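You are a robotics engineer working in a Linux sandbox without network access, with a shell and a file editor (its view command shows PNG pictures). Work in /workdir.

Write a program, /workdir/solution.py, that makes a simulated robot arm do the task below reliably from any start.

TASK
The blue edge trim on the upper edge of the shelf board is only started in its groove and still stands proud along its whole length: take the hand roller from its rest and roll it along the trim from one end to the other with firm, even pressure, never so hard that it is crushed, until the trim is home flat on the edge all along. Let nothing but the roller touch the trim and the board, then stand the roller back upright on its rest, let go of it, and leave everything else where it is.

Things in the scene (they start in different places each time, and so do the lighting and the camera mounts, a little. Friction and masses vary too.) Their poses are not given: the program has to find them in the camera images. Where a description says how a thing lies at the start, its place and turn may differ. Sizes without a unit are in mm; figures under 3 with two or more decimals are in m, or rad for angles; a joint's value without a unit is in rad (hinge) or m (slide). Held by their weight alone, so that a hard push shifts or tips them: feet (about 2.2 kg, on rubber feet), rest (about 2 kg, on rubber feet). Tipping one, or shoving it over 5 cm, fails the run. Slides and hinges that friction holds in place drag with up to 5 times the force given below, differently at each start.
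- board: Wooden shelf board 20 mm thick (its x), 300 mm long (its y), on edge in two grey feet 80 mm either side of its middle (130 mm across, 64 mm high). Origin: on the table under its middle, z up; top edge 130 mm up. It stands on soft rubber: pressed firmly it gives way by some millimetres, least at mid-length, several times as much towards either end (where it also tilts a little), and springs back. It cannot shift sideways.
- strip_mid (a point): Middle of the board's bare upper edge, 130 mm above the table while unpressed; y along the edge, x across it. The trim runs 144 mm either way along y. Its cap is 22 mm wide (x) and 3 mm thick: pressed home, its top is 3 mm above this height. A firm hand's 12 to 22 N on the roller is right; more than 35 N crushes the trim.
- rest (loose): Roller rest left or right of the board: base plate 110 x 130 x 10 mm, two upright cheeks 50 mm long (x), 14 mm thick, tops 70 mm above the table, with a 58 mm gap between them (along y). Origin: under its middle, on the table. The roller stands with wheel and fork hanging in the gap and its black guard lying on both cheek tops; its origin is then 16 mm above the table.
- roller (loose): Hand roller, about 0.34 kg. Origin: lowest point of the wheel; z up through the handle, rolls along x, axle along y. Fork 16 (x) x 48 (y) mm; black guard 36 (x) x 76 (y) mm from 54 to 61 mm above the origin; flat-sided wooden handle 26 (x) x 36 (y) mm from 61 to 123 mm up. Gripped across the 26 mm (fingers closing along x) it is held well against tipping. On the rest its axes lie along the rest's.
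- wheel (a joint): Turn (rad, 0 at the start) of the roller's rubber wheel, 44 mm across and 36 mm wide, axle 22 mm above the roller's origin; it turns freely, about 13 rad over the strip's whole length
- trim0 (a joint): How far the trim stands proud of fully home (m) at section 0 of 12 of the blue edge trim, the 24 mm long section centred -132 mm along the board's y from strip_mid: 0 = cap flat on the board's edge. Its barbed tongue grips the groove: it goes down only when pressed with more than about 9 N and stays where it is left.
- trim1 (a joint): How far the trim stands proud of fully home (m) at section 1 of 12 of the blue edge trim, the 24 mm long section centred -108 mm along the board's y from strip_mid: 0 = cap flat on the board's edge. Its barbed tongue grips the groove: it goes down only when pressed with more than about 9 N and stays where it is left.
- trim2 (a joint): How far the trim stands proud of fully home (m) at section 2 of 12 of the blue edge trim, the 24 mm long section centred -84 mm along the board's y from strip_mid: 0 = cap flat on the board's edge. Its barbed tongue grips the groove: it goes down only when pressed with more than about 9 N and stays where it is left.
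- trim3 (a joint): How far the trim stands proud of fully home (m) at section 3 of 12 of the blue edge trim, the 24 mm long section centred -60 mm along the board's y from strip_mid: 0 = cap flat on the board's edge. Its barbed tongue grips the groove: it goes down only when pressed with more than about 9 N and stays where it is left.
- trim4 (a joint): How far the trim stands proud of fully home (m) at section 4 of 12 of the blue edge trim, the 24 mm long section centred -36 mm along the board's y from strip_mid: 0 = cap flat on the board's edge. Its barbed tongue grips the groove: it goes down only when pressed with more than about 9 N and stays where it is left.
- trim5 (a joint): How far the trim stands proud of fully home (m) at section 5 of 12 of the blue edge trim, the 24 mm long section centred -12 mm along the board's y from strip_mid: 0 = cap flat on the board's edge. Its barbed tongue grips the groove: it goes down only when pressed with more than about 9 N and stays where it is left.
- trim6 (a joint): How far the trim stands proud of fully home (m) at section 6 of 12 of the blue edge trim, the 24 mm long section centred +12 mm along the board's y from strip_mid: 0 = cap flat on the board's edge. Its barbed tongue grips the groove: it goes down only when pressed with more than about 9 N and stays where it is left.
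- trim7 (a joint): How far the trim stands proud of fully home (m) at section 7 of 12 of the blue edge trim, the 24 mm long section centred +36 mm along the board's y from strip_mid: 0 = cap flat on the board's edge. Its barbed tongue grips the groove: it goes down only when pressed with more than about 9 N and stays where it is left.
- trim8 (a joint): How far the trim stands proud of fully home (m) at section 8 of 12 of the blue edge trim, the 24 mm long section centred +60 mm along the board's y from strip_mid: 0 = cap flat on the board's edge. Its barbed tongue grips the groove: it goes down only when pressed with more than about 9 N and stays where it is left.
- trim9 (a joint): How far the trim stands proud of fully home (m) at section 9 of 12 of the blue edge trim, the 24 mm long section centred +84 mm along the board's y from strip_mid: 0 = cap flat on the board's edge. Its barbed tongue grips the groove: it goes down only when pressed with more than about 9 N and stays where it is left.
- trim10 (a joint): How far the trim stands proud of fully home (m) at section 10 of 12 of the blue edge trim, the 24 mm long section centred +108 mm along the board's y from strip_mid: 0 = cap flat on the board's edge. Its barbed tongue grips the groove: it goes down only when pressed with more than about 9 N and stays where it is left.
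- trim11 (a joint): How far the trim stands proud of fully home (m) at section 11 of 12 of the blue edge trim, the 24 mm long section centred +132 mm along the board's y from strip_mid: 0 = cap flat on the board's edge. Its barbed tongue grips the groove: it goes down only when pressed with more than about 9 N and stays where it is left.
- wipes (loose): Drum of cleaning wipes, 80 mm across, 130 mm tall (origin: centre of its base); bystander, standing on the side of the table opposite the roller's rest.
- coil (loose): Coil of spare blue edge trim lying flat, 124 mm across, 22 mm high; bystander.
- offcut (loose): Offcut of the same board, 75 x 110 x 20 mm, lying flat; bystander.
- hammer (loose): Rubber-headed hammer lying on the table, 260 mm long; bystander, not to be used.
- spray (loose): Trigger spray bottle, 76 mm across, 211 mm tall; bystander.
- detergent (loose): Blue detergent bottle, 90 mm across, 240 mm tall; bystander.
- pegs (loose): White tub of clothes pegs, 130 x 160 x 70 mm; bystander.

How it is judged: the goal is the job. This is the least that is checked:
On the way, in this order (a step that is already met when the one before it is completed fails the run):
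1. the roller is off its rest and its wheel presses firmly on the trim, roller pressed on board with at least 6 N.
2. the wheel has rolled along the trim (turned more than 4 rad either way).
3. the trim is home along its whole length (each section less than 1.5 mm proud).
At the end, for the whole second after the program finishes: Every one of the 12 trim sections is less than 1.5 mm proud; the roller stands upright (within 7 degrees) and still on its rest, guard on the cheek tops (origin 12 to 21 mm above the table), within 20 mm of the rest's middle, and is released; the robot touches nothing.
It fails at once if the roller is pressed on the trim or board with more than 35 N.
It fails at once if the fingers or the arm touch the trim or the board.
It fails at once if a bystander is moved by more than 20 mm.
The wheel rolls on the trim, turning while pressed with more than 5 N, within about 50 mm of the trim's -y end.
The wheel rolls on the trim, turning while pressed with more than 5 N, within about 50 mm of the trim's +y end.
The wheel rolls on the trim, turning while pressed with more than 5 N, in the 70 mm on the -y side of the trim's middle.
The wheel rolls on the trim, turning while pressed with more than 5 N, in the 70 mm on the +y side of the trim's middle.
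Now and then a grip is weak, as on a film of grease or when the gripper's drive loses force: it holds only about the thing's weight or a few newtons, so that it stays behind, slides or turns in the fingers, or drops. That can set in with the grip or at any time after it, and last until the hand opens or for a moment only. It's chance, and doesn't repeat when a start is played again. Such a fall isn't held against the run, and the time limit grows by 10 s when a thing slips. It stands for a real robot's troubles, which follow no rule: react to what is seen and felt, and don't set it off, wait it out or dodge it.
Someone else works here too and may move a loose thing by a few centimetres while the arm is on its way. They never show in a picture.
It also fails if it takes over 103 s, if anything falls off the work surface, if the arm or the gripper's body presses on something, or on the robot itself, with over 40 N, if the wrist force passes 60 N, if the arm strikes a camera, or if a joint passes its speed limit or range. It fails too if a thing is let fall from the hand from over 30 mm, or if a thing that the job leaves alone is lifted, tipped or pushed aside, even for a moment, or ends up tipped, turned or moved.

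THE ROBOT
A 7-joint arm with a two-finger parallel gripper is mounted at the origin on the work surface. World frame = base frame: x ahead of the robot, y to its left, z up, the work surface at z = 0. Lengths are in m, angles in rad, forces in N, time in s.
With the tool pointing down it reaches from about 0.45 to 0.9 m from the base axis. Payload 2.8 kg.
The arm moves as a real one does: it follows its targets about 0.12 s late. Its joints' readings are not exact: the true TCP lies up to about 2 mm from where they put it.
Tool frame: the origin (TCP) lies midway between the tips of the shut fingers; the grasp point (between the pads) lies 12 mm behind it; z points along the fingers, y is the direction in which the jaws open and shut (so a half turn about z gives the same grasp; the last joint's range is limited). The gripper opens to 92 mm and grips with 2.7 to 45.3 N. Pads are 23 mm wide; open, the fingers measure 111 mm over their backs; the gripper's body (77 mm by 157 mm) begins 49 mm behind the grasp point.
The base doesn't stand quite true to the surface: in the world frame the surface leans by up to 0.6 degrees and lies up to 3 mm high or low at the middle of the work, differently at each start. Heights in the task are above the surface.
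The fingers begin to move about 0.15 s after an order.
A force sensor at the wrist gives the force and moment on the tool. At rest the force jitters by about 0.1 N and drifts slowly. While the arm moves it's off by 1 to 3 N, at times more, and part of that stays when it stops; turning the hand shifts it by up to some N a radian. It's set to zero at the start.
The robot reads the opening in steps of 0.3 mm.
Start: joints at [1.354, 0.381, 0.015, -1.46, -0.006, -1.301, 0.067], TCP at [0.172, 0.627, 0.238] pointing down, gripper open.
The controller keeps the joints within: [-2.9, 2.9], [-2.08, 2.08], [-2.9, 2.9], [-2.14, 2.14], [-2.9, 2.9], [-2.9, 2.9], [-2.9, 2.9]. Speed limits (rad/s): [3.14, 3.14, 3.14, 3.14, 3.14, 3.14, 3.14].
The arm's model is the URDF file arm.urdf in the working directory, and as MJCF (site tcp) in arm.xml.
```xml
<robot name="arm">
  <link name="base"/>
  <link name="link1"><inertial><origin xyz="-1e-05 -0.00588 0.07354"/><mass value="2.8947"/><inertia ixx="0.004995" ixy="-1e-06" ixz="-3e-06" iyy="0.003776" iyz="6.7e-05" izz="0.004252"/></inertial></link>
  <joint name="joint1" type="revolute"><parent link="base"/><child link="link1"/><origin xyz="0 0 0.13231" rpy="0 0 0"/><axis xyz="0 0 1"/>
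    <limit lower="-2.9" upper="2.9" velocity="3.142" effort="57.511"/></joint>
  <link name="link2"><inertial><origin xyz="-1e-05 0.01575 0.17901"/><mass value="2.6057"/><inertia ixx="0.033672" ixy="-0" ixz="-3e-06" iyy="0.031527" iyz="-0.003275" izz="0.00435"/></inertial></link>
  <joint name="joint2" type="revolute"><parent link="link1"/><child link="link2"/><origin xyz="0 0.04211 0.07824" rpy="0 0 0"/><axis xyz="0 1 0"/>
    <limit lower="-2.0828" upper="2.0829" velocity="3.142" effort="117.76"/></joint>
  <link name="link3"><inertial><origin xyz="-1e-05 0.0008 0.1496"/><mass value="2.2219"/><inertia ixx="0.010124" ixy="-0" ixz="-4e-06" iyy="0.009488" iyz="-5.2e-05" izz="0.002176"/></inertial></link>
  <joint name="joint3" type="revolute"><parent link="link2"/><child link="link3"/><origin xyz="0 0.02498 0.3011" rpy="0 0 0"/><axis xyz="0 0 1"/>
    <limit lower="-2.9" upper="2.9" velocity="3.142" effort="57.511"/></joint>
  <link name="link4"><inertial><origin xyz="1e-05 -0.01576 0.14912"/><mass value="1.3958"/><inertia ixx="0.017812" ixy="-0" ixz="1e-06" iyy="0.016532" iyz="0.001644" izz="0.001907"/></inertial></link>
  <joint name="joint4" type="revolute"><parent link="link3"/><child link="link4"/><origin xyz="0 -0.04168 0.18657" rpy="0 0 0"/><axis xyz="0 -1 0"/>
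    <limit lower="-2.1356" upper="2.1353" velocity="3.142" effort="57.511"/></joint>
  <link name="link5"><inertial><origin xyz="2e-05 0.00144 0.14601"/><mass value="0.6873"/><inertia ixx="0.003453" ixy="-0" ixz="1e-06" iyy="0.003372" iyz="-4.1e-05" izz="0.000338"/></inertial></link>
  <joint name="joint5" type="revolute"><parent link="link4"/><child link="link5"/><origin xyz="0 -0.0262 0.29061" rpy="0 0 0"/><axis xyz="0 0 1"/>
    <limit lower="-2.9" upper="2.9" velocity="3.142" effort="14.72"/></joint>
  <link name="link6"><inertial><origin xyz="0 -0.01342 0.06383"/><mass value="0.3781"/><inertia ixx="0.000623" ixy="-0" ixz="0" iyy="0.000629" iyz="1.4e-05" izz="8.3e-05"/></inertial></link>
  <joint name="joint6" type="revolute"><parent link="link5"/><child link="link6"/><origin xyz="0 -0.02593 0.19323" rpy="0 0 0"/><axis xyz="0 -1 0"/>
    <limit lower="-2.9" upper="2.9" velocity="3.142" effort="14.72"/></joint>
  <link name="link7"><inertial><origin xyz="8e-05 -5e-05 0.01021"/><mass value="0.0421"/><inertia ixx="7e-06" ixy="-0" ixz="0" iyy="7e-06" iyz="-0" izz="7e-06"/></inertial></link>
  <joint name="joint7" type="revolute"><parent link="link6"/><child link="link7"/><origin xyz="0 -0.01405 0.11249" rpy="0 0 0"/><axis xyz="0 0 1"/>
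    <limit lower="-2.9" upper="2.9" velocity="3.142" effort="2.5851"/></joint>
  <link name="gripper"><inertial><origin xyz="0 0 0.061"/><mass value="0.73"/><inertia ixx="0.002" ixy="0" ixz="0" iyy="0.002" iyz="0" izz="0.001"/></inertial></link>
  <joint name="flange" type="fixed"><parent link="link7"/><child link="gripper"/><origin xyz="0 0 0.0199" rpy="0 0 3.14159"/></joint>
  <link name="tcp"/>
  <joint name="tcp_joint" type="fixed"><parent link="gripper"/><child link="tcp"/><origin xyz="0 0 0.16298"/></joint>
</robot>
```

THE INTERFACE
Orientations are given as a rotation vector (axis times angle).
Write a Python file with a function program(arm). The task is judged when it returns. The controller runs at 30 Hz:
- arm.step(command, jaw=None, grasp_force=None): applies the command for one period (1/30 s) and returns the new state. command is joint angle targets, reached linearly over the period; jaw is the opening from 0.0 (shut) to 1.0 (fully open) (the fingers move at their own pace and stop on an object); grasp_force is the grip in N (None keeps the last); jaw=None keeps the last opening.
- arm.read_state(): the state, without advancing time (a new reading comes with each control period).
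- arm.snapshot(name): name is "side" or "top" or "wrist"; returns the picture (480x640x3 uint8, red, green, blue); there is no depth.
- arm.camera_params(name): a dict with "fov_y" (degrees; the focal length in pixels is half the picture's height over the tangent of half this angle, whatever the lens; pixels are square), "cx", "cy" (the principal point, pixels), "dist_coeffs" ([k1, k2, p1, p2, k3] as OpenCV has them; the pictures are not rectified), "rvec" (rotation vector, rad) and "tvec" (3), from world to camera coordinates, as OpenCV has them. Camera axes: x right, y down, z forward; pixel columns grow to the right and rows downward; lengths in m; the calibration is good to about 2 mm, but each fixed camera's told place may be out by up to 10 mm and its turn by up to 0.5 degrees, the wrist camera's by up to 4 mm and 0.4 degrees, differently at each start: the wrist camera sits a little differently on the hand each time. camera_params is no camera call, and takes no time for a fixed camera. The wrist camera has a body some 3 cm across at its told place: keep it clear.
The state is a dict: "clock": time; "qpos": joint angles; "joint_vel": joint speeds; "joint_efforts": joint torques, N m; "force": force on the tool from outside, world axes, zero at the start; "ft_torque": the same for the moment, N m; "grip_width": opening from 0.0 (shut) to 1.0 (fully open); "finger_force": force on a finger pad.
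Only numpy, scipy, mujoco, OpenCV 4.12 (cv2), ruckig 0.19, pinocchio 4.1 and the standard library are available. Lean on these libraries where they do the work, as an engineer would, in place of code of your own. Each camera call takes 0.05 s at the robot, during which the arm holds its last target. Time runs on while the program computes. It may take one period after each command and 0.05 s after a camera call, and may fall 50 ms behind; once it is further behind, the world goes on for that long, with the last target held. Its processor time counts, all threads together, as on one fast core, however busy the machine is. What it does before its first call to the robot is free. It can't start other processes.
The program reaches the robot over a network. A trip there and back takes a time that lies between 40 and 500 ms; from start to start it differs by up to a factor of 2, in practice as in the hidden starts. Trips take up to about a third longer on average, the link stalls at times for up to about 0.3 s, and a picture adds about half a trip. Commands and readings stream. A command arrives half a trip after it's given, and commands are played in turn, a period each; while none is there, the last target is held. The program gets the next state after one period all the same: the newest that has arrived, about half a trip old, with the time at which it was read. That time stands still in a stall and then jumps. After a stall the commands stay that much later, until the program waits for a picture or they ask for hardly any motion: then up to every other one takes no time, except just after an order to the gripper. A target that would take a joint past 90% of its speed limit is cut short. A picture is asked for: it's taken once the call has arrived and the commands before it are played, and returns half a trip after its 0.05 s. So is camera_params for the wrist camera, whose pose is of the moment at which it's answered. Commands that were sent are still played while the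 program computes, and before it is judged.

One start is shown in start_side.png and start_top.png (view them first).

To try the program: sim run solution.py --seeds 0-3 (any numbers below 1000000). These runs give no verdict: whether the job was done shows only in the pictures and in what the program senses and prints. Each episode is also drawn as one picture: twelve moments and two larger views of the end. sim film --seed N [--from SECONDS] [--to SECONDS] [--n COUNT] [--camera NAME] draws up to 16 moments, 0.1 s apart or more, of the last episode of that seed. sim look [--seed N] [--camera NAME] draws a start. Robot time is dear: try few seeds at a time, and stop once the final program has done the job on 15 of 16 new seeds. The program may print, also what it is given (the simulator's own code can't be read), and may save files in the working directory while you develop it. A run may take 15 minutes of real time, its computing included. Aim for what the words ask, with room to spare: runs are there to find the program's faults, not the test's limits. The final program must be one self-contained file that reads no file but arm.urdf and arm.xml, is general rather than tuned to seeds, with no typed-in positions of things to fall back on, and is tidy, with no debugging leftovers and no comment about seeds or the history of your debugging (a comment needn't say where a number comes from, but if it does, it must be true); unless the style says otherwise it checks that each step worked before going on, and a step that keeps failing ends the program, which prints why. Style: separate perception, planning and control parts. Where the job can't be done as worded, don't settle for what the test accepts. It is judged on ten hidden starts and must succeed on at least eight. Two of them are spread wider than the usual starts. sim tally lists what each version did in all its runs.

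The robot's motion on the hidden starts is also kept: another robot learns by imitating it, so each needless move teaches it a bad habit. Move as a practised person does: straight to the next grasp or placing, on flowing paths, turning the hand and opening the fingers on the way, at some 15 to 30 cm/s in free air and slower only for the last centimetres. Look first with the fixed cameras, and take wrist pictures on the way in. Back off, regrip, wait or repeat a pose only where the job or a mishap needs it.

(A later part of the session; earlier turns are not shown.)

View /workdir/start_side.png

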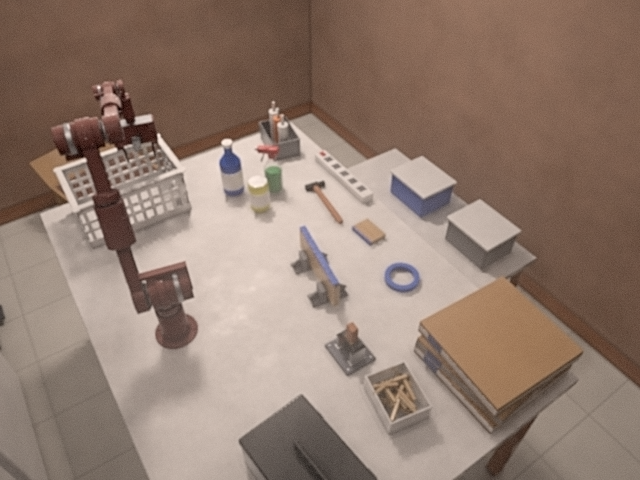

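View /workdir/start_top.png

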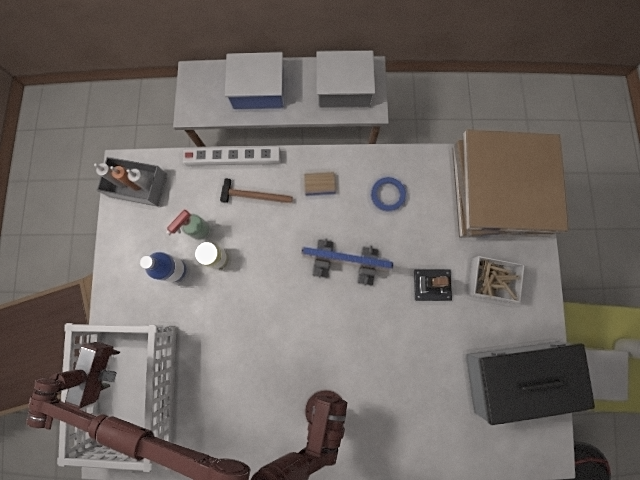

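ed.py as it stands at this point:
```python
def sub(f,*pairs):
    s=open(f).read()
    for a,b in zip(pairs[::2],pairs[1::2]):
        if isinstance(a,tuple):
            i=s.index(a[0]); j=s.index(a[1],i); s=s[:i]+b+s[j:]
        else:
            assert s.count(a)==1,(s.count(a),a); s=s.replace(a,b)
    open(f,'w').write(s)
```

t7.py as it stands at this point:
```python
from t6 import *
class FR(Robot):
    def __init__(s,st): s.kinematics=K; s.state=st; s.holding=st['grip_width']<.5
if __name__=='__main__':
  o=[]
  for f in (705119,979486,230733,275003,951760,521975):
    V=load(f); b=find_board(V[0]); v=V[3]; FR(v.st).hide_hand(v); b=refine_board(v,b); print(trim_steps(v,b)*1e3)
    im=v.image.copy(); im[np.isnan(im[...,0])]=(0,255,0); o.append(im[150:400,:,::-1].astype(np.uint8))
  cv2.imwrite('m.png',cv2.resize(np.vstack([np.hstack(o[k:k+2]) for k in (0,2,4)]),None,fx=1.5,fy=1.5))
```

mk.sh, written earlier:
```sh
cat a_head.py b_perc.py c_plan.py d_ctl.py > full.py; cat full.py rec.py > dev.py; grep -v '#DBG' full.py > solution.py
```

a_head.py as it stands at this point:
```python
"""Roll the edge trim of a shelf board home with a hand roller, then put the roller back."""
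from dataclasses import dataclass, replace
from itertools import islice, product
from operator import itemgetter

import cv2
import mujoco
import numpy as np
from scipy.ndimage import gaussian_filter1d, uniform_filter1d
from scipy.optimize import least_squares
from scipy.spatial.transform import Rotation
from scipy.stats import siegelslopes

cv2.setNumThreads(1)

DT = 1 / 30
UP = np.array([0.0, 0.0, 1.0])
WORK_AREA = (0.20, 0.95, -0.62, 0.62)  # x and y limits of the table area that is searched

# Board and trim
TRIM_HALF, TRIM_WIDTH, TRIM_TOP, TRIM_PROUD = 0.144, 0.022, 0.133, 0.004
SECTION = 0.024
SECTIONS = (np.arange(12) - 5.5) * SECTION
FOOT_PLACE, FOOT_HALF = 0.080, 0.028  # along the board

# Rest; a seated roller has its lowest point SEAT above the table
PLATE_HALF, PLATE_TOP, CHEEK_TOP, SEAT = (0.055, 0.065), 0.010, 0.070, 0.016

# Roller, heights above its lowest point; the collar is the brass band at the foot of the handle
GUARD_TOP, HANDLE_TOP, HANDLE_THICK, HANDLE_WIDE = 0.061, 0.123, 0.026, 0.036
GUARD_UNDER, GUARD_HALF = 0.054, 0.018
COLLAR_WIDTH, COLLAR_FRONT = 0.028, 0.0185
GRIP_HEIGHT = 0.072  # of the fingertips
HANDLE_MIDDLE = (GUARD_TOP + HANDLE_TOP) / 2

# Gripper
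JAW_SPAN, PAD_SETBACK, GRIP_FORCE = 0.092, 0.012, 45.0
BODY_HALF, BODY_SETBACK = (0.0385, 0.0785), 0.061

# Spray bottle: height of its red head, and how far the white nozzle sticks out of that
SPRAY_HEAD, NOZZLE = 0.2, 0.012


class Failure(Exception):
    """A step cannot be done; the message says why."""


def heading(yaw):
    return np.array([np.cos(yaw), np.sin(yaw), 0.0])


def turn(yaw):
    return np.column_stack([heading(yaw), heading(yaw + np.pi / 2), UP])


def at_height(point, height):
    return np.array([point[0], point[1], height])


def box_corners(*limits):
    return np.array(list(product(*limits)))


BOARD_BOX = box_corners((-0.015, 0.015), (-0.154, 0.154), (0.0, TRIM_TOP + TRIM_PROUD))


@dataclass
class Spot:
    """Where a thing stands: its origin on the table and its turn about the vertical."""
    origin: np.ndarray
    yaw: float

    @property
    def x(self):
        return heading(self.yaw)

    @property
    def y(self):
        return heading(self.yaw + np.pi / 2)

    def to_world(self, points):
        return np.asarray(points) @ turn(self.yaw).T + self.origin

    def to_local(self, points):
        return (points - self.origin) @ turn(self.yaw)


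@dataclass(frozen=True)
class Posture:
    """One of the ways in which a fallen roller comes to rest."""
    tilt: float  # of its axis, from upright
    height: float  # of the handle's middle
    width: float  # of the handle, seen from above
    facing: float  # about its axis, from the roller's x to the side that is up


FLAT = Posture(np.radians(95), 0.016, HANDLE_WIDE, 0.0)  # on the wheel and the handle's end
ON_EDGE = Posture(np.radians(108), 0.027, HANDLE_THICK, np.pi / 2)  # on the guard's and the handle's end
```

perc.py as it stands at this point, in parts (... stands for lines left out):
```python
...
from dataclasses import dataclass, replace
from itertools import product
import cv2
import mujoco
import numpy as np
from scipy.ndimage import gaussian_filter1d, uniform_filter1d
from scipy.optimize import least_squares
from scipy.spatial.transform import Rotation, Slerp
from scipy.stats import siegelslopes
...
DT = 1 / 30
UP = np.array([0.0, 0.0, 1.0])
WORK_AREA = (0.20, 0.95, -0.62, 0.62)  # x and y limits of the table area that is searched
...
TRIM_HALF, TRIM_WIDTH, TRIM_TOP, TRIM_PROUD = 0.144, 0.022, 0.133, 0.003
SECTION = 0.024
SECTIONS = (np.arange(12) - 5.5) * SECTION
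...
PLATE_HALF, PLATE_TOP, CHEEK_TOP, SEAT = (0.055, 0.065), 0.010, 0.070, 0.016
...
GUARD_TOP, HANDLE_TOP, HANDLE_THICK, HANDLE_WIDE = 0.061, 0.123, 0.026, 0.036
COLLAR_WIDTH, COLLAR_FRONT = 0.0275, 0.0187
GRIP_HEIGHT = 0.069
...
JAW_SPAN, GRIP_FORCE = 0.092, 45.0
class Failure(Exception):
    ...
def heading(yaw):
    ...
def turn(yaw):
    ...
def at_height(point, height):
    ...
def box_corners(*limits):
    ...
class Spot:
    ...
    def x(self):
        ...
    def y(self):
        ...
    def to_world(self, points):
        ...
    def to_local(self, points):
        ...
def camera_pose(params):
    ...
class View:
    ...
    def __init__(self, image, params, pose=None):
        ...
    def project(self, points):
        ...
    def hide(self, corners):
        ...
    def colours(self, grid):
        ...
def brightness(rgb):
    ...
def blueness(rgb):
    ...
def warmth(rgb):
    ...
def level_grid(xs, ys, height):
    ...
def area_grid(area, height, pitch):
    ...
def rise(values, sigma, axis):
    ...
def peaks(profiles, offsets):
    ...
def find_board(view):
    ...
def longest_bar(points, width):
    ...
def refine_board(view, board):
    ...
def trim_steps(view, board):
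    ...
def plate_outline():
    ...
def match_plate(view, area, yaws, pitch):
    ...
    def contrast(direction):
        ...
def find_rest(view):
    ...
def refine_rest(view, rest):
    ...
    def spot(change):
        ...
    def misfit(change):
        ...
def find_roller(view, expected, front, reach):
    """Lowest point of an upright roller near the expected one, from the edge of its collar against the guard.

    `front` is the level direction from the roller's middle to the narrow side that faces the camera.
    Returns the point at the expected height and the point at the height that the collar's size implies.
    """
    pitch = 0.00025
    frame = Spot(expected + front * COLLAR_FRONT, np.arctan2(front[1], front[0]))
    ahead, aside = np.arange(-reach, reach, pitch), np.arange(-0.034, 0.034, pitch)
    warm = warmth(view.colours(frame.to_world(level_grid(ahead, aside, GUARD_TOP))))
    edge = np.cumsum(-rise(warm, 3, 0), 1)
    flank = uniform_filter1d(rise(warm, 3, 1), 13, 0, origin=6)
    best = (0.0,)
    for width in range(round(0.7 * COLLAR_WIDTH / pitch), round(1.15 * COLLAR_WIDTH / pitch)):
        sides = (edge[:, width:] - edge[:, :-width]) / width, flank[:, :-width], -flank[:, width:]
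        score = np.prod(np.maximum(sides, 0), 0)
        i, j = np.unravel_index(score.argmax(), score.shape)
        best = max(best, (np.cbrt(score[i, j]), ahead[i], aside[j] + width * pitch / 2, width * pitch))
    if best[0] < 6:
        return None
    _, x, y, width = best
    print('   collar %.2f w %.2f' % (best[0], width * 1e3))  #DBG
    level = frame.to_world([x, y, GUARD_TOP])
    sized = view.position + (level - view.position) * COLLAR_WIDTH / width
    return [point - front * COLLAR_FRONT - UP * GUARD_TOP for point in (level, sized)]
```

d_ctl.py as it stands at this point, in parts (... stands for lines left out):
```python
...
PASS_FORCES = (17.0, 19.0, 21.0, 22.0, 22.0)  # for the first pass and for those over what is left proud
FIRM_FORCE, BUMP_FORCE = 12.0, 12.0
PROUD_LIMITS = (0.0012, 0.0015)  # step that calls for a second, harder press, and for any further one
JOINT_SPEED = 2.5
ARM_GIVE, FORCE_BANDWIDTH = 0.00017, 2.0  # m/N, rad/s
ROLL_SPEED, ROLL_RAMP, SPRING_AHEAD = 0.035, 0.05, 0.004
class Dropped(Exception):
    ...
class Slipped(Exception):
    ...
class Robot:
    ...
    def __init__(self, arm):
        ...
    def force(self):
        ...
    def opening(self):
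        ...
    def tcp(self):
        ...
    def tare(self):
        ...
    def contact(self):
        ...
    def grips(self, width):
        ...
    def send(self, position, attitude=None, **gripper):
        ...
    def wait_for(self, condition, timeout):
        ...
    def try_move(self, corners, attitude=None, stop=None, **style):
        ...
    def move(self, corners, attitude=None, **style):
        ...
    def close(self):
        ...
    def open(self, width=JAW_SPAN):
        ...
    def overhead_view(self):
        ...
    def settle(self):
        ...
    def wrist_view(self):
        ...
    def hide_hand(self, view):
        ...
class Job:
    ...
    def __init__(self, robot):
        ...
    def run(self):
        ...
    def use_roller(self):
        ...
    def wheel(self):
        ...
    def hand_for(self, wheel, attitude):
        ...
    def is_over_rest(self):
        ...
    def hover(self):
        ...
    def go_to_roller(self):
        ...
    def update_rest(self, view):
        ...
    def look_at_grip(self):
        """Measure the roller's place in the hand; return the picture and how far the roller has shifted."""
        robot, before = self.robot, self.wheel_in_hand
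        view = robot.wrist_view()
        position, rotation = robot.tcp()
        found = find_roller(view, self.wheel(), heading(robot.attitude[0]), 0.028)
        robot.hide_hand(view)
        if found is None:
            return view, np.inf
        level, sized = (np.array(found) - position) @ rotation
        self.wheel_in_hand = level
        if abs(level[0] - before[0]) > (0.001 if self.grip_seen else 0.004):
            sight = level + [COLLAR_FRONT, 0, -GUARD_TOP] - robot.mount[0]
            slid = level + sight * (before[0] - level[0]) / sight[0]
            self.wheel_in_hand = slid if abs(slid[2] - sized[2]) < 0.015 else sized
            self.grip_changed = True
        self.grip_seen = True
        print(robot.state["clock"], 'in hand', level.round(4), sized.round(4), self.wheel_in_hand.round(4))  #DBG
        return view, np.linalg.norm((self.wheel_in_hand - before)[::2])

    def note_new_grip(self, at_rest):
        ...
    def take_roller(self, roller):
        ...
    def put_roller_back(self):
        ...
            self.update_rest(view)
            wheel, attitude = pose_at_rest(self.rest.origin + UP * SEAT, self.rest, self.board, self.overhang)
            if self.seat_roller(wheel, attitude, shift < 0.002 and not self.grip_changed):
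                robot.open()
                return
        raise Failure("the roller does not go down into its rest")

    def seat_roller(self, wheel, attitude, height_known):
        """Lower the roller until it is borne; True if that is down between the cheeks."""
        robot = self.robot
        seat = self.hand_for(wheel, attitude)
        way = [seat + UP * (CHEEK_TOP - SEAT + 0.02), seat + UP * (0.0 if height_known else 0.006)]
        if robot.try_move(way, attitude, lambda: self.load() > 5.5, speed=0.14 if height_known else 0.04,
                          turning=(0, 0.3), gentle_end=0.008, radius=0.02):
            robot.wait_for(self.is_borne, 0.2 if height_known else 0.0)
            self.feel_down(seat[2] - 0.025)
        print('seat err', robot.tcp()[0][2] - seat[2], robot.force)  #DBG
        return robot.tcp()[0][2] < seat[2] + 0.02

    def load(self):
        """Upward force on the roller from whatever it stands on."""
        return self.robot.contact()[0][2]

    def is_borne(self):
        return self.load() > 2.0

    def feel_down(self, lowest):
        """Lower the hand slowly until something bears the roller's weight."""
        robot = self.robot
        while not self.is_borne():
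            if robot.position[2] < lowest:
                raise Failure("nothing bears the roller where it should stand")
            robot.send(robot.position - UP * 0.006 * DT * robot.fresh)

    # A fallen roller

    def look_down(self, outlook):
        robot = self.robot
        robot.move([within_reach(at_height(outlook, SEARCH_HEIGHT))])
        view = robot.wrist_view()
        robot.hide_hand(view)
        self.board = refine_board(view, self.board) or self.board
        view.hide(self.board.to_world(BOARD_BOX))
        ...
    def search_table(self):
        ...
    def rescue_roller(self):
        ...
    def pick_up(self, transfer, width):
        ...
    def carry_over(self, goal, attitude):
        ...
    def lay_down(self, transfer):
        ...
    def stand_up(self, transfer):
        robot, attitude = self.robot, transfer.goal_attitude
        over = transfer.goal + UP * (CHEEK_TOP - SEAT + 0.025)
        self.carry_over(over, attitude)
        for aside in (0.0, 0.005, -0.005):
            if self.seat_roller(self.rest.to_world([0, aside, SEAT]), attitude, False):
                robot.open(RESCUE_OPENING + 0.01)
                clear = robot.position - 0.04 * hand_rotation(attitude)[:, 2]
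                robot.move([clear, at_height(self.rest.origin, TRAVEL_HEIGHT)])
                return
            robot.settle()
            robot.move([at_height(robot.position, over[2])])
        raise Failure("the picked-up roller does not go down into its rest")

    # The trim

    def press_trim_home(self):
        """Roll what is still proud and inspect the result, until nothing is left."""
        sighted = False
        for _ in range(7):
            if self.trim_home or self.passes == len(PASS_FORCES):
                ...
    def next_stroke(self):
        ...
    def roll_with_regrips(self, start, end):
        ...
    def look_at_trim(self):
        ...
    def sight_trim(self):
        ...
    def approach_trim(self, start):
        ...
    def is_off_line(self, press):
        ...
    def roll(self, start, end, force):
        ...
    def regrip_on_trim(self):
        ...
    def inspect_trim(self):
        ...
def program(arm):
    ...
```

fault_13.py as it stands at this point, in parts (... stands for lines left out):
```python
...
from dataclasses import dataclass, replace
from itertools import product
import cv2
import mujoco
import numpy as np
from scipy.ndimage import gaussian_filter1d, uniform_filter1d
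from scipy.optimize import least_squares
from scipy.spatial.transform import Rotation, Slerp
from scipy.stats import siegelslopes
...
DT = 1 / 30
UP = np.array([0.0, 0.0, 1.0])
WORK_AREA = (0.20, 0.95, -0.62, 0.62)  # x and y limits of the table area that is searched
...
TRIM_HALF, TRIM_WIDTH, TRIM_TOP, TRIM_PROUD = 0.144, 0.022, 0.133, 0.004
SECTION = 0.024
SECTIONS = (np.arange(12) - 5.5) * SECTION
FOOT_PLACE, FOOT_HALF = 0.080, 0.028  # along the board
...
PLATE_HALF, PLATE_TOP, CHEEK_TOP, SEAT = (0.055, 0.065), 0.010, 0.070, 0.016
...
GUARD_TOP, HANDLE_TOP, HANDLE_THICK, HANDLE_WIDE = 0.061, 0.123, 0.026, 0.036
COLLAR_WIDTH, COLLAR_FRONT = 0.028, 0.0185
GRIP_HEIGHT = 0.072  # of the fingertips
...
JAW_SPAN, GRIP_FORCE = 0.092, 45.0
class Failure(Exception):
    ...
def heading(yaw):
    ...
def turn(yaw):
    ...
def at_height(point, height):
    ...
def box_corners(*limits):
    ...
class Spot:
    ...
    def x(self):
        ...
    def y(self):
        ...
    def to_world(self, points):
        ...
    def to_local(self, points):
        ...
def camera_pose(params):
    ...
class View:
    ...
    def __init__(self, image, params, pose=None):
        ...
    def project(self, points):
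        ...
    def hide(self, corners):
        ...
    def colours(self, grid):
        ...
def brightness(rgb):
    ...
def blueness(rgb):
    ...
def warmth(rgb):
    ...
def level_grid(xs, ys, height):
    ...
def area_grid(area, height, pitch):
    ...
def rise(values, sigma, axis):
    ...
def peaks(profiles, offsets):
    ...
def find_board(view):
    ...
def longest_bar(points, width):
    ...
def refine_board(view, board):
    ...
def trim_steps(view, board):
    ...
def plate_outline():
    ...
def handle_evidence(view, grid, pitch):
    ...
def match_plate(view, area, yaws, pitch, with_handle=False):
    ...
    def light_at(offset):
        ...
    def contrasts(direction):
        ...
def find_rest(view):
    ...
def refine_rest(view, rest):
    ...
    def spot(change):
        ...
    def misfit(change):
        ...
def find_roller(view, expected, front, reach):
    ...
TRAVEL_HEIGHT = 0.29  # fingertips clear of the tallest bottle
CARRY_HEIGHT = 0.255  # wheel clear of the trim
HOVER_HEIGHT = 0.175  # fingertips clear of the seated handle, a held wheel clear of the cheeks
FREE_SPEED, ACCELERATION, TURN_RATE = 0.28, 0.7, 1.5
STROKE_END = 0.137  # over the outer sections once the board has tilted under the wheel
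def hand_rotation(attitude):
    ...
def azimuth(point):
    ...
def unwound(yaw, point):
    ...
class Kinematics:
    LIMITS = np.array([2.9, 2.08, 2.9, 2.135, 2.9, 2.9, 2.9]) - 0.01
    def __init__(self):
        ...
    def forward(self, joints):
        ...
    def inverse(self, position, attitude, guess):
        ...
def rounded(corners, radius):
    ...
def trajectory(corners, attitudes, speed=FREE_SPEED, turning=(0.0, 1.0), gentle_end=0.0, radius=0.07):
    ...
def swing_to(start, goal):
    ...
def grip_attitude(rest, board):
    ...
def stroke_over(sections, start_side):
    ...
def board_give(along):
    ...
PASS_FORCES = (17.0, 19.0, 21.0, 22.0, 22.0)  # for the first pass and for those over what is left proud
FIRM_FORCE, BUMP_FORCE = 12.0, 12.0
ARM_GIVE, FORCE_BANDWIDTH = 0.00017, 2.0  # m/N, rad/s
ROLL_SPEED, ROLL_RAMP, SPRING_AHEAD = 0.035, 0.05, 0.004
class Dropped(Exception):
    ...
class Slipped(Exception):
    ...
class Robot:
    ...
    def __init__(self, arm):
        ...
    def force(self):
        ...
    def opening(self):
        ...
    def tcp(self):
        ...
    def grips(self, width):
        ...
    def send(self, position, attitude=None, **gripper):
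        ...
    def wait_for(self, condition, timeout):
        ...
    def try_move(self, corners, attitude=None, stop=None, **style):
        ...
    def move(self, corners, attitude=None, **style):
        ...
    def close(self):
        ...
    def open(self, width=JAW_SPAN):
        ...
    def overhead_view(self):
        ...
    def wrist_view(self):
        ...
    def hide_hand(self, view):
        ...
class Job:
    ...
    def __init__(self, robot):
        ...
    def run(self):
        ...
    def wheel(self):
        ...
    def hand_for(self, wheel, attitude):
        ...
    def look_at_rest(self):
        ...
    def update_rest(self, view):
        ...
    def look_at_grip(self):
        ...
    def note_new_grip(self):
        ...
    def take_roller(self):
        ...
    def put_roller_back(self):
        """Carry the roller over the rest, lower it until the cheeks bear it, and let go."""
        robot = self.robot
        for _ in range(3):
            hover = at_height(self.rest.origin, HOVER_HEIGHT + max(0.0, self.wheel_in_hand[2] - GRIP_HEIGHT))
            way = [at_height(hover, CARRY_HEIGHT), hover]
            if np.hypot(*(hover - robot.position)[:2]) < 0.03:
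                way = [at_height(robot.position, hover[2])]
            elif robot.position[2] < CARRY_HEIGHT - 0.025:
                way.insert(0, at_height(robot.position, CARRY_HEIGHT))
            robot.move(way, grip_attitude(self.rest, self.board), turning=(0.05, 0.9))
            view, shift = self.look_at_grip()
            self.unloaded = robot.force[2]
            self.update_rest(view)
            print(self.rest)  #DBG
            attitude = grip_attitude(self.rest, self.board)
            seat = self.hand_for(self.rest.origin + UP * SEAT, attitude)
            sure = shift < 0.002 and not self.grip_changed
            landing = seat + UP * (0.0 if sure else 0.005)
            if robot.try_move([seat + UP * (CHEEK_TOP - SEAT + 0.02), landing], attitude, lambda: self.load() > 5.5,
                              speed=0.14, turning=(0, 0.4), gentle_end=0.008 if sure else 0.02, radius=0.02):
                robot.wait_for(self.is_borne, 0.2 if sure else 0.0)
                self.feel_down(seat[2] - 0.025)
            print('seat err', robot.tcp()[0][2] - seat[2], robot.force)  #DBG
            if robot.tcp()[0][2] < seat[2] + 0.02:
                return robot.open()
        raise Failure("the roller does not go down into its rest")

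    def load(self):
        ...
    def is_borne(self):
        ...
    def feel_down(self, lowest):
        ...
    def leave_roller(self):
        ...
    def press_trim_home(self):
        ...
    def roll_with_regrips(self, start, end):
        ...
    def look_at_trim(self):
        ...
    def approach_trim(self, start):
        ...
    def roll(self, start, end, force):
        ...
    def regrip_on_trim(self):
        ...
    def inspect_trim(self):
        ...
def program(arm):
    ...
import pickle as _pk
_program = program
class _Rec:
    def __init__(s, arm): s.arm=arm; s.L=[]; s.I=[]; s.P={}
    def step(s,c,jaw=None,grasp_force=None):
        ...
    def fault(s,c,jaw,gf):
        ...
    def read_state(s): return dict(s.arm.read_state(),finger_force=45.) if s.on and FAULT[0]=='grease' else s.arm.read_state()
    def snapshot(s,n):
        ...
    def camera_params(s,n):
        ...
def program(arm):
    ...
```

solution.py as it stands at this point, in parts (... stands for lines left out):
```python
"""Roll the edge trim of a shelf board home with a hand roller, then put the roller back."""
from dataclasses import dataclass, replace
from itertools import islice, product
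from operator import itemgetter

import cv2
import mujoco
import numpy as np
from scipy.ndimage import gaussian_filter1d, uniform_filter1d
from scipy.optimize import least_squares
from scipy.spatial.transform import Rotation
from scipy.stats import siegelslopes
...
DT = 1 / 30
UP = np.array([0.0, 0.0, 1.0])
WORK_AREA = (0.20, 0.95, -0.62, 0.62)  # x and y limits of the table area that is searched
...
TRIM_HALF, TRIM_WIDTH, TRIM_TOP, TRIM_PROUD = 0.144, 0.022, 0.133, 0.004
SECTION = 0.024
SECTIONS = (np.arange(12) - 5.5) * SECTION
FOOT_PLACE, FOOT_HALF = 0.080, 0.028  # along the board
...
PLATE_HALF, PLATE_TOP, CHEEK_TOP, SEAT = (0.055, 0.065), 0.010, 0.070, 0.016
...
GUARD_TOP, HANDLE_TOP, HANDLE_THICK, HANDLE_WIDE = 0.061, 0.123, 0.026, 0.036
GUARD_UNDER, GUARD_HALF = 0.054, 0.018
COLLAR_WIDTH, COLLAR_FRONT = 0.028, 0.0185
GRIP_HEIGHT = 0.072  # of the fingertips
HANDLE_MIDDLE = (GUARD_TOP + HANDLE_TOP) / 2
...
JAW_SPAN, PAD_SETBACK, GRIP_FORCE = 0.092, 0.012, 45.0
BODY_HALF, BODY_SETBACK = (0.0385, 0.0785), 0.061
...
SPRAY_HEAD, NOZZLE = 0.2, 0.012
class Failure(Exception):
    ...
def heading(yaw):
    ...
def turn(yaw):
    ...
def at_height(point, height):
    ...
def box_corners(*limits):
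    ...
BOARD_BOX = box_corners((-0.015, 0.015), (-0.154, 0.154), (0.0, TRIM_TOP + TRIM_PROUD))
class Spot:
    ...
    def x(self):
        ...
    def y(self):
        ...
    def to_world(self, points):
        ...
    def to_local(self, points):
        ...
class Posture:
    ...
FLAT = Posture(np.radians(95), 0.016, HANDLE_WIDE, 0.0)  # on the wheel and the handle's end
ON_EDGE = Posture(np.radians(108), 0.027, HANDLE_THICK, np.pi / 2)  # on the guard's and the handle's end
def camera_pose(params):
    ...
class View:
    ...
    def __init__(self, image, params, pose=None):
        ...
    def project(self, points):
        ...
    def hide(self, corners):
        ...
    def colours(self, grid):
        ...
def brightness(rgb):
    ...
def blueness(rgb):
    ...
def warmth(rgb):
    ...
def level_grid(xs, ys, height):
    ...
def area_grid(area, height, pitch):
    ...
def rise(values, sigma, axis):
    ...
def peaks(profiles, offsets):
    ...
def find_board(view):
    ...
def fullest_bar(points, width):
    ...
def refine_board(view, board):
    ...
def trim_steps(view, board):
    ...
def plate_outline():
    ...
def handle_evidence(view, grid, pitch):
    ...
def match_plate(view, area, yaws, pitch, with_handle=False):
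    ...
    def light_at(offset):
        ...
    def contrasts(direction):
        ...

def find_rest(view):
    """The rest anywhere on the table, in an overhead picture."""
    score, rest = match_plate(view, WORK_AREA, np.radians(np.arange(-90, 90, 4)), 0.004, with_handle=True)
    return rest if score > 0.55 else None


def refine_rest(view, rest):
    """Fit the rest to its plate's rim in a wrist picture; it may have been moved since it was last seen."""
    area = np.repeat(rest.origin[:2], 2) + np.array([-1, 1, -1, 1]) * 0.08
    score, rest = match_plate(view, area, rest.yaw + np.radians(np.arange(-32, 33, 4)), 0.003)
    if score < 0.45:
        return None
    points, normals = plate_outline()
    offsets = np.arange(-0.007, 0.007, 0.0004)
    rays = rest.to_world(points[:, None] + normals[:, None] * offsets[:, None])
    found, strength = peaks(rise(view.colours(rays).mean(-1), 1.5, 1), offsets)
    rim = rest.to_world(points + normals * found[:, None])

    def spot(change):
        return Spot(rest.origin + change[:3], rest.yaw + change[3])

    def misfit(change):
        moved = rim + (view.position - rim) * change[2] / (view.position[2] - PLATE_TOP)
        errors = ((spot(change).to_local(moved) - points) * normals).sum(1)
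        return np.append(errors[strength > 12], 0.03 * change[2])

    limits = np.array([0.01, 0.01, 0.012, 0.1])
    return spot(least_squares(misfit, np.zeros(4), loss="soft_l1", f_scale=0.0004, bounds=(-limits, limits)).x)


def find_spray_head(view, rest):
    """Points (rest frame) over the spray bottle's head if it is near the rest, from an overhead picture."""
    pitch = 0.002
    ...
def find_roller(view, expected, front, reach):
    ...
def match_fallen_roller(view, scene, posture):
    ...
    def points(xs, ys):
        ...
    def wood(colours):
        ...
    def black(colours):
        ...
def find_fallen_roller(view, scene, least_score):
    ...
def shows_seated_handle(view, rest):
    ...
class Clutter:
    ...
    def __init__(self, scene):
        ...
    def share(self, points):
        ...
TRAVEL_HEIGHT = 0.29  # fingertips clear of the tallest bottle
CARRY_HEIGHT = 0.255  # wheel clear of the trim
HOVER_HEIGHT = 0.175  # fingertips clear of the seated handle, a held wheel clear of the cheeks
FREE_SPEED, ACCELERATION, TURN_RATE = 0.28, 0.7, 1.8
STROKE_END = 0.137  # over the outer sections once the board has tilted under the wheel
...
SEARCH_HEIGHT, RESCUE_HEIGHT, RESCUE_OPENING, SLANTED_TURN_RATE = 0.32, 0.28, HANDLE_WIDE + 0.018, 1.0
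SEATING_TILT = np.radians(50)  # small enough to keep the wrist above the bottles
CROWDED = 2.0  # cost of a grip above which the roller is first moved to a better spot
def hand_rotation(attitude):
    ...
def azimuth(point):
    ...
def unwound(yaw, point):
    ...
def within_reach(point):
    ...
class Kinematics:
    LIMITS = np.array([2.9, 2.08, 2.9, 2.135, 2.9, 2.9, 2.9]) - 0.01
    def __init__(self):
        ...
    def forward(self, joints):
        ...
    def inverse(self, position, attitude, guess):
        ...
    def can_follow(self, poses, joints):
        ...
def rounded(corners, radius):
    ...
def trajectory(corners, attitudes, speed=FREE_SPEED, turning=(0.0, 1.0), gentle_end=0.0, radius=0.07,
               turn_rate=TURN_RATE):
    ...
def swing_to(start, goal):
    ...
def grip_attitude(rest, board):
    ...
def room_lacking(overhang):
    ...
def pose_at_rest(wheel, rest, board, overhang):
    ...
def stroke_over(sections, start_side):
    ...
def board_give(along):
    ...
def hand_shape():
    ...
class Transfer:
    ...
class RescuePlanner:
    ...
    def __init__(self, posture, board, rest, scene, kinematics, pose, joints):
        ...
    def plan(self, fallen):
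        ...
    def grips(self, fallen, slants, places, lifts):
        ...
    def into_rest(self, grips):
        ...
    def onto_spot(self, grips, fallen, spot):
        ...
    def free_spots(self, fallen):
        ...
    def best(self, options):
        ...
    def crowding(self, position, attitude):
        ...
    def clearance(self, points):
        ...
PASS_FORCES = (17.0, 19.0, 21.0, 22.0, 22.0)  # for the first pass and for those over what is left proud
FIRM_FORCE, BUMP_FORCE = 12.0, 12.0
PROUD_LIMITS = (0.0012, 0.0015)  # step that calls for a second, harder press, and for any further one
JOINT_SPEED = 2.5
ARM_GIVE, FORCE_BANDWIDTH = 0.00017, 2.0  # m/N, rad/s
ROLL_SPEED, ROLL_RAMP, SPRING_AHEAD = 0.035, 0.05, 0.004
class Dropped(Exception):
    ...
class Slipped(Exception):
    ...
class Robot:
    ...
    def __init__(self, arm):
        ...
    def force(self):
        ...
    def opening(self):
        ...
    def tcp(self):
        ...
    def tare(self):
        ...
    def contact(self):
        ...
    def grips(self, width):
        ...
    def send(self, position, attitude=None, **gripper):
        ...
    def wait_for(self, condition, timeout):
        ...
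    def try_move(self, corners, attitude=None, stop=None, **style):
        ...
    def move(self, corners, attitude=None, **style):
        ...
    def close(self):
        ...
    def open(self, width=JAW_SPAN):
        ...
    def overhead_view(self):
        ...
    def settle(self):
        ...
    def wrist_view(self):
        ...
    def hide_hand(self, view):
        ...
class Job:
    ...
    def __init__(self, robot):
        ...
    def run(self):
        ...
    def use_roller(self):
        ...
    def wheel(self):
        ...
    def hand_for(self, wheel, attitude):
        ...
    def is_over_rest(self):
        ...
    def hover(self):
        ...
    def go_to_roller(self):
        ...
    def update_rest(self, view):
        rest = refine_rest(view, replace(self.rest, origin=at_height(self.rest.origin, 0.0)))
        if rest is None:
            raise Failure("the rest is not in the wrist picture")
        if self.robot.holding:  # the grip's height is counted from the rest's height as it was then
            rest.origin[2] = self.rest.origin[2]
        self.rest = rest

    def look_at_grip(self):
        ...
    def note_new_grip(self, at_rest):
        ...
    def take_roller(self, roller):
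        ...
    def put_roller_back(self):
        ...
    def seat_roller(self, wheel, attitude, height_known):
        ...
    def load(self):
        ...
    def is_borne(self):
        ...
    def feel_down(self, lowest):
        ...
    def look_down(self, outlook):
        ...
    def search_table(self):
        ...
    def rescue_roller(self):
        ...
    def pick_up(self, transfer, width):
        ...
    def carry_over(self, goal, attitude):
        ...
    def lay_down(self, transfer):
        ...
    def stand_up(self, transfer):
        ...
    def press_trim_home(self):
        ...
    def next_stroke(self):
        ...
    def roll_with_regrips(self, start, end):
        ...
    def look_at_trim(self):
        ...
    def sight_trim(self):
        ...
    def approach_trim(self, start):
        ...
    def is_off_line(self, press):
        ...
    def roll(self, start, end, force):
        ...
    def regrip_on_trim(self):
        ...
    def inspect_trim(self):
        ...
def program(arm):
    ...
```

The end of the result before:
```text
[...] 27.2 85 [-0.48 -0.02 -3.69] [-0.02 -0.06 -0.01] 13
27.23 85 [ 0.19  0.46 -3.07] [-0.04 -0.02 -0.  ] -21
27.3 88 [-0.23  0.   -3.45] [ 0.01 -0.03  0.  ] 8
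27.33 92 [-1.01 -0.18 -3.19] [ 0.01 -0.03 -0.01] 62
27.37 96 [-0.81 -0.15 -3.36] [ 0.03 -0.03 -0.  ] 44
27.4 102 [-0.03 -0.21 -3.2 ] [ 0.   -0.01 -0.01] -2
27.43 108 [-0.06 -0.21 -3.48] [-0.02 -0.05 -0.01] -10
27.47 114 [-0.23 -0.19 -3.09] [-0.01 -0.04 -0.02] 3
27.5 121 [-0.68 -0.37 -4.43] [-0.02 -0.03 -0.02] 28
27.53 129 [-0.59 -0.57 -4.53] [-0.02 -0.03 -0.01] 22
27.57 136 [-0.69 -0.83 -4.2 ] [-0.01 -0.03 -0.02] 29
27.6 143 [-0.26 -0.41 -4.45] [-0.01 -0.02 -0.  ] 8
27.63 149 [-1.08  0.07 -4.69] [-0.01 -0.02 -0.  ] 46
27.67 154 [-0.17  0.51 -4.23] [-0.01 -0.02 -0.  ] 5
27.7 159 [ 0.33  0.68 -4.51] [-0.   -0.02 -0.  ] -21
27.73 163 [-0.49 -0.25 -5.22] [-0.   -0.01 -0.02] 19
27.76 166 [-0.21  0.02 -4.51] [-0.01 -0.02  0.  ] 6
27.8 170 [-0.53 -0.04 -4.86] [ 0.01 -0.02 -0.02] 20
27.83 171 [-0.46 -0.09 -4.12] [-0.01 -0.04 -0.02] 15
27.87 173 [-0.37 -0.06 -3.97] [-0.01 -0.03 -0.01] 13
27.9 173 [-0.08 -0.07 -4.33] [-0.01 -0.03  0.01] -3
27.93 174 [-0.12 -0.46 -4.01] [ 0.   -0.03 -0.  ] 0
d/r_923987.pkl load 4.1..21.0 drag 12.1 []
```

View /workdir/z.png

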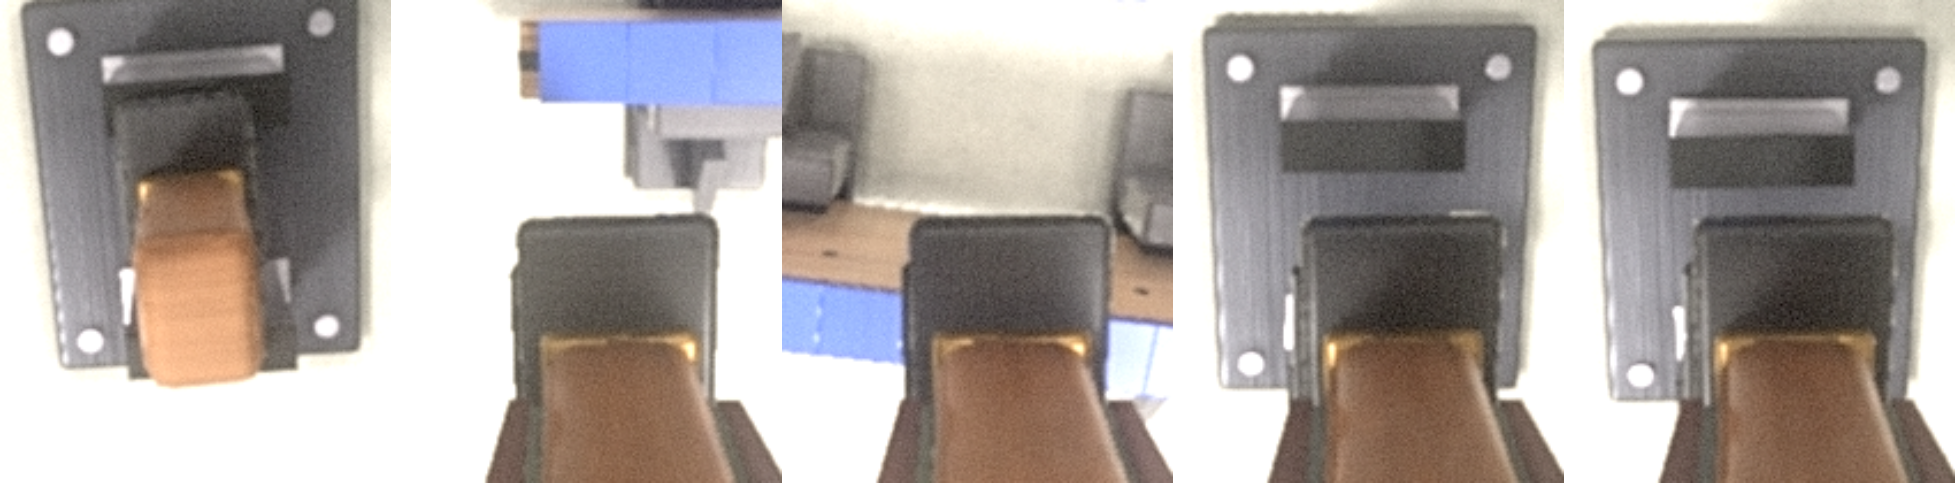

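```bash
cd /workdir; python3 - <<'E'
from ed import sub
sub('a_head.py',"COLLAR_WIDTH, COLLAR_FRONT = 0.028, 0.0185","COLLAR_TOP, COLLAR_WIDTH, COLLAR_FRONT = 0.066, 0.0275, 0.018",
"(0.0385, 0.0785), 0.061\n","(0.0385, 0.0785), 0.061\nSENSOR_SETBACK = 0.163  # moments are given about the flange\n")
sub('b_perc.py',"level_grid(ahead, aside, GUARD_TOP)","level_grid(ahead, aside, COLLAR_TOP)","[x, y, GUARD_TOP]","[x, y, COLLAR_TOP]","COLLAR_FRONT - UP * GUARD_TOP","COLLAR_FRONT - UP * COLLAR_TOP")
sub('d_ctl.py',"[COLLAR_FRONT, 0, -GUARD_TOP]","[COLLAR_FRONT, 0, -COLLAR_TOP]",
("    def seat_roller","    def load("),'''    def seat_roller(self, wheel, attitude, height_known):
        """Lower the roller until the cheeks bear its guard, stepping aside if the fork lands on one of them."""
        robot = self.robot
        seat = self.hand_for(wheel, attitude)
        for _ in range(4):
            felt = []

            def is_caught():
                felt.append(robot.contact())
                return self.load() > 5.5

            way = [seat + UP * (CHEEK_TOP - SEAT + 0.02), seat + UP * (0.0 if height_known else 0.006)]
            if robot.try_move(way, attitude, is_caught, speed=0.09 if height_known else 0.04,
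                              turning=(0, 0.3), gentle_end=0.008, radius=0.02):
                robot.wait_for(self.is_borne, 0.2 if height_known else 0.0)
                self.feel_down(seat[2] - 0.025)
            print('seat err', robot.tcp()[0][2] - seat[2], robot.force)  #DBG
            if robot.tcp()[0][2] < seat[2] + 0.02:
                return True
            force, moment = felt[-1]
            position, rotation = robot.tcp()
            lever = at_height(self.wheel(), CHEEK_TOP) - (position - SENSOR_SETBACK * rotation[:, 2])
            side = np.sign((moment - np.cross(lever, force)) @ self.rest.x)
            print('side', (moment - np.cross(lever, force)) @ self.rest.x / force[2])  #DBG
            print("The roller has caught on a cheek; stepping aside.")
            seat -= side * 0.004 * self.rest.y
            robot.settle()
            robot.move([at_height(robot.position, way[0][2])])
        return False

''',
("        over = transfer.goal + UP * (CHEEK","    # The trim"),'''        self.carry_over(transfer.goal + UP * (CHEEK_TOP - SEAT + 0.025), attitude)
        if not self.seat_roller(self.rest.origin + UP * SEAT, attitude, False):
            raise Failure("the picked-up roller does not go down into its rest")
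        robot.open(RESCUE_OPENING + 0.01)
        robot.move([robot.position - 0.04 * hand_rotation(attitude)[:, 2], at_height(self.rest.origin, TRAVEL_HEIGHT)])

''',
"""            if robot.tcp()[0][2] < seat[2] + 0.02:
                return True""","""            if robot.tcp()[0][2] < seat[2] + 0.02:
                self.feel_down(seat[2] - 0.025)
                return True""",
"                self.feel_down(seat[2] - 0.025)\n            print","            print")
E
sh mk.sh; cat > t15.py <<'E'
from t7 import *
import io,contextlib,os,re
o=[]
for f in sorted(glob.glob('d/r_*'),key=os.path.getmtime)[2:]:
    V=load(re.search(r'r_(\d+)',f)[1])
    with contextlib.redirect_stdout(io.StringIO()):
        r=refine_rest(V[1],find_rest(V[0])); x=K.forward(V[1].st['qpos'])[1][:,0]; x=r.y*np.sign(r.y@x); o.append((find_roller(V[1],r.origin+UP*SEAT,x,.012)[0]-r.origin)@x*1e3)
print(np.round(o,1),np.mean(o),np.std(o))
E
python3 t15.py; sed 's/^        seat = self.hand_for(wheel, attitude)/        seat = self.hand_for(wheel, attitude) - 0.008 * self.rest.y/' dev.py > dev_off.py; sim run dev_off.py --seeds 4005 | grep -v -e collar -e 'in hand'; sim run dev.py --seeds 4011 | grep -v collar
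```

```text
[ 0.8  1.8 -1.   2.3 -0.7 -1.7 -2.2 -1.3  0.8  1.5  1.  -1.   1.7 -0.5  0.8  1.7  1.8 -1.3  1.5  0.7 -0.   2.   0.3  0.2 -1.8  1.   1.2 -1.  -1.3  0. ] 0.24166666666667805 1.2869267871777106
seed 4005: ran (27.79 s, 0.17 s of it while the program computed)
  peaks (forces smoothed over 0.04 s; joint_speed as a share of its limit): {'wrist_N': 20.48, 'joint_speed': 0.5}
  printed:
    Spot(origin=array([0.59909514, 0.00593807, 0.        ]), yaw=np.float64(0.14060152126193134)) Spot(origin=array([0.516, 0.344, 0.   ]), yaw=np.float64(0.17453292519943295))
    lacking (-inf, np.float64(1.0))
    3.5333 Spot(origin=array([ 0.51575043,  0.35481214, -0.00193523]), yaw=np.float64(0.23751079835911562)) [-0.0041  0.0003  0.016  -0.0041  0.0007  0.0181]
    Spot(origin=array([ 0.59456677,  0.01498782, -0.00193523]), yaw=np.float64(0.1417513333800627))
    rolled 0.1383655247961646 0.13324865289543666 0
    Spot(origin=array([ 0.59651045,  0.01305124, -0.00193523]), yaw=np.float64(0.1348101240815719))
    steps [-0.4 -0.3  0.8  nan  nan  nan  nan -0.2  nan  0.4  0.   0.4]
    seat err 0.0003053559775222925 [ 0.37042967  0.34290778 -3.10274518]
    26.45 Spot(origin=array([ 0.5153381 ,  0.35542839, -0.00194076]), yaw=np.float64(0.239258564129323)) [ 0.0024 -0.0063  0.016   0.0023 -0.0057  0.0181]
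    The trim is home and the roller is back on its rest.
    LOG d/r_923987.pkl
seed 4005 drawn, picture: /workdir/pics/film_84_4005.png
1 run
seed 4011: ran (43.25 s, 0.14 s of it while the program computed)
  peaks (forces smoothed over 0.04 s; joint_speed as a share of its limit): {'wrist_N': 21.24, 'joint_speed': 0.53}; upsets: ['feet was moved 21 mm at 13.7 s']
  printed:
    Spot(origin=array([0.60271792, 0.02371814, 0.        ]), yaw=np.float64(0.09803613201861401)) Spot(origin=array([0.564, 0.308, 0.   ]), yaw=np.float64(0.3141592653589793))
    lacking (-inf, np.float64(1.0))
    4.1417 Spot(origin=array([ 0.565687  ,  0.30668932, -0.00404548]), yaw=np.float64(0.325603120734237)) [ 0.0006 -0.0012  0.016   0.0003  0.0004  0.0224]
    8.225 in hand [-0.0007 -0.0001  0.072 ] [-0.0002 -0.0002  0.0707] [-0.0007 -0.0001  0.072 ]
    Spot(origin=array([ 0.59757322,  0.02085393, -0.00404548]), yaw=np.float64(0.09901319434634519))
    rolled 0.13697232553687 0.1329584378331832 0
    21.5417 in hand [-0.0005 -0.0003  0.072 ] [ 0.     -0.0003  0.0707] [-0.0005 -0.0003  0.072 ]
    Spot(origin=array([ 0.61053627,  0.00104378, -0.00404548]), yaw=np.float64(0.0944569218731696))
    steps [ 4.5 -0.2 -0.4 -0.   nan  nan  nan  nan  nan  nan  0.   0.6]
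    rolled 0.13306655834635883 0.13206462754699722 0
    33.5333 in hand [-0.0005 -0.0003  0.072 ] [-0.0005 -0.0003  0.072 ] [-0.0005 -0.0003  0.072 ]
    Spot(origin=array([ 0.61062206,  0.00170069, -0.00404548]), yaw=np.float64(0.0935992852401034))
    steps [ nan  0.2 -0.4  nan  nan  nan  nan -0.6  nan  0.3  0.   0.5]
    36.175 in hand [-0.0005 -0.0004  0.072 ] [ 0.     -0.0005  0.0707] [-0.0005 -0.0004  0.072 ]
    seat err 0.03163555648352773 [ 0.42169003 -0.75562836 -3.22049122]
    side 0.014502486494714936
    The roller has caught on a cheek; stepping aside.
    seat err 0.000544441892709191 [ 0.56483509 -0.22861809 -2.99780449]
    41.875 Spot(origin=array([ 0.56589254,  0.30739931, -0.00271462]), yaw=np.float64(0.32578302220376937)) [ 0.0016 -0.0007  0.016   0.0015 -0.0002  0.0181]
    The trim is home and the roller is back on its rest.
    LOG d/r_541930.pkl
seed 4011 drawn, picture: /workdir/pics/film_85_4011.png
1 run
```

```bash
cd /workdir; cat > t16.py <<'E'
from t7 import *
import io,contextlib,os,re
print('rest_hold-x,z  start  pick  place_cmd  meas@130 final final-place')
for f in sorted(glob.glob('d/r_*'),key=os.path.getmtime)[13:]:
    V=load(re.search(r'r_(\d+)',f)[1]); L=pickle.load(open(f,'rb'))[0]
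    if abs(V[-2].st['grip_width']*92-26)>1: continue
    with contextlib.redirect_stdout(io.StringIO()):
        r0=find_rest(V[0])
        for v in (V[1],V[-2],V[-1]): FR(v.st).hide_hand(v)
        r=refine_rest(V[1],r0); x=K.forward(V[1].st['qpos'])[1][:,0]; x=r.y*np.sign(r.y@x); X=lambda p:(p-r.origin)@x*1e3
        rh=refine_rest(V[-2],r0); a=X(find_roller(V[1],r.origin+UP*SEAT,x,.012)[0]); b=X(find_roller(V[-1],r.origin+UP*SEAT,x,.012)[0])
    pick=[K.forward(c)[0] for c,j,s in L if j==0][0]; T=[l for l in L if l[2]['clock']>V[-2].st['clock']]; place=[K.forward(c)[0] for c,j,s in T if j==1][0]
    p,A=[K.forward(s['qpos']) for c,j,s in T if K.forward(s['qpos'])[0][2]<.137][0]
    print(np.array([X(rh.origin),(rh.origin-r.origin)[2]*1e3,a,X(pick),X(place),X(p+A[:,2]*.06),b,b-X(place)]).round(1),f)
E
python3 t16.py
```

```text
rest_hold-x,z  start  pick  place_cmd  meas@130 final final-place
[-0.3 -0.6  1.7  0.   0.8  0.5  1.7  0.9] d/r_800981.pkl
[ 0.4 -0.3 -0.5 -2.5  1.2  0.7  3.   1.8] d/r_803042.pkl
[-0.4 -0.2  0.8 -1.   0.4  0.3  2.3  1.8] d/r_986102.pkl
[4.3 4.7 1.7 0.3 4.6 4.9 6.  1.4] d/r_721949.pkl
[0.4 0.  1.8 0.3 1.7 1.6 3.3 1.6] d/r_246493.pkl
[-0.5  0.7 -1.3 -3.3 -1.4 -1.5  0.8  2.2] d/r_340497.pkl
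[ 0.4 -0.7  1.5 -0.2  0.4  0.3  2.5  2.1] d/r_520277.pkl
[-0.3  0.1  0.7 -0.7  1.3  0.6  1.5  0.2] d/r_814879.pkl
[-0.2 -0.7 -0.  -2.   0.9  0.8  3.   2.1] d/r_554163.pkl
[-0.6 -0.   2.   0.3 -1.4 -1.3  1.3  2.6] d/r_266038.pkl
[-0.3  0.3  0.3 -1.7  1.3  1.1  3.   1.7] d/r_59053.pkl
[ 1.  10.2  0.2 -1.2  2.   1.2  4.   2. ] d/r_33195.pkl
[ 1.6  0.2  1.  -0.7  2.2  1.4  4.7  2.6] d/r_501903.pkl
[ 1.6  1.3  1.2 -0.5  1.3  1.9  2.   0.7] d/r_954028.pkl
[ 0.   0.2 -1.  -2.7  1.3  2.   1.5  0.2] d/r_526560.pkl
[ 1.7  7.7 -1.3 -3.2  3.2  1.9  2.5 -0.7] d/r_665204.pkl
[ 3.3  8.6  0.3  0.3 -5.2 -5.8 -5.5 -0.3] d/r_923987.pkl
[ 3.3 10.6 -1.2 -1.3 -0.1  3.3 -0.5 -0.4] d/r_541930.pkl
```

```bash
cd /workdir; python3 - <<'E'
from ed import sub
sub('b_perc.py',"def refine_rest(view, rest):","def refine_rest(view, rest, keep_height=False):",
'''"""Fit the rest to its plate's rim in a wrist picture; it may have been moved since it was last seen."""
''','''"""Fit the rest to its plate's rim; it may have been moved since it was last seen."""
    height, trust = (rest.origin[2], 30.0) if keep_height else (0.0, 0.03)
''',"0.03 * change[2])","trust * (change[2] - height))",
"""    limits = np.array([0.01, 0.01, 0.012, 0.1])
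    return spot(least_squares(misfit, np.zeros(4), loss""","""    limits = np.array([0.01, 0.01, 0.013, 0.1])
    return spot(least_squares(misfit, [0, 0, height, 0], loss""")
sub('d_ctl.py',"        rest = refine_rest(view, replace(self.rest, origin=at_height(self.rest.origin, 0.0)))\n","        # A held roller hides too much of the plate for its height to be measured again.\n        rest = refine_rest(view, self.rest, keep_height=self.robot.holding)\n",
("        if self.robot.holding:  # the grip's","        self.rest = rest\n"),"")
sub('a_head.py',"dataclass, replace","dataclass")
E
sh mk.sh; sed -i 's/rh=refine_rest(V\[-2\],r0)/rh=refine_rest(V[-2],r,True)/' t16.py; python3 t16.py | cut -c1-13 | tr '\n' ' '; awk 'length>120' solution.py
```

```text
rest_hold-x,z [-0.4 -0.   1 [ 0.4 -0.  -0 [-0.3 -0.   0 [3.5 0.  1.8  [ 0.4 -0.   1 [-0.5  0.  -1 [ 0.5 -0.   1 [-0.3  0.   0 [-0.1 -0.   0 [-0.5 -0.   2 [-0.2  0.   0 [ 0.5  0.   0 [ 1.6  0.   1 [ 1.5  0.   1 [ 0.  -0.  -1 [ 0.1  0.  -1 [ 0.7  0.   0 [-0.5  0.  -1
```

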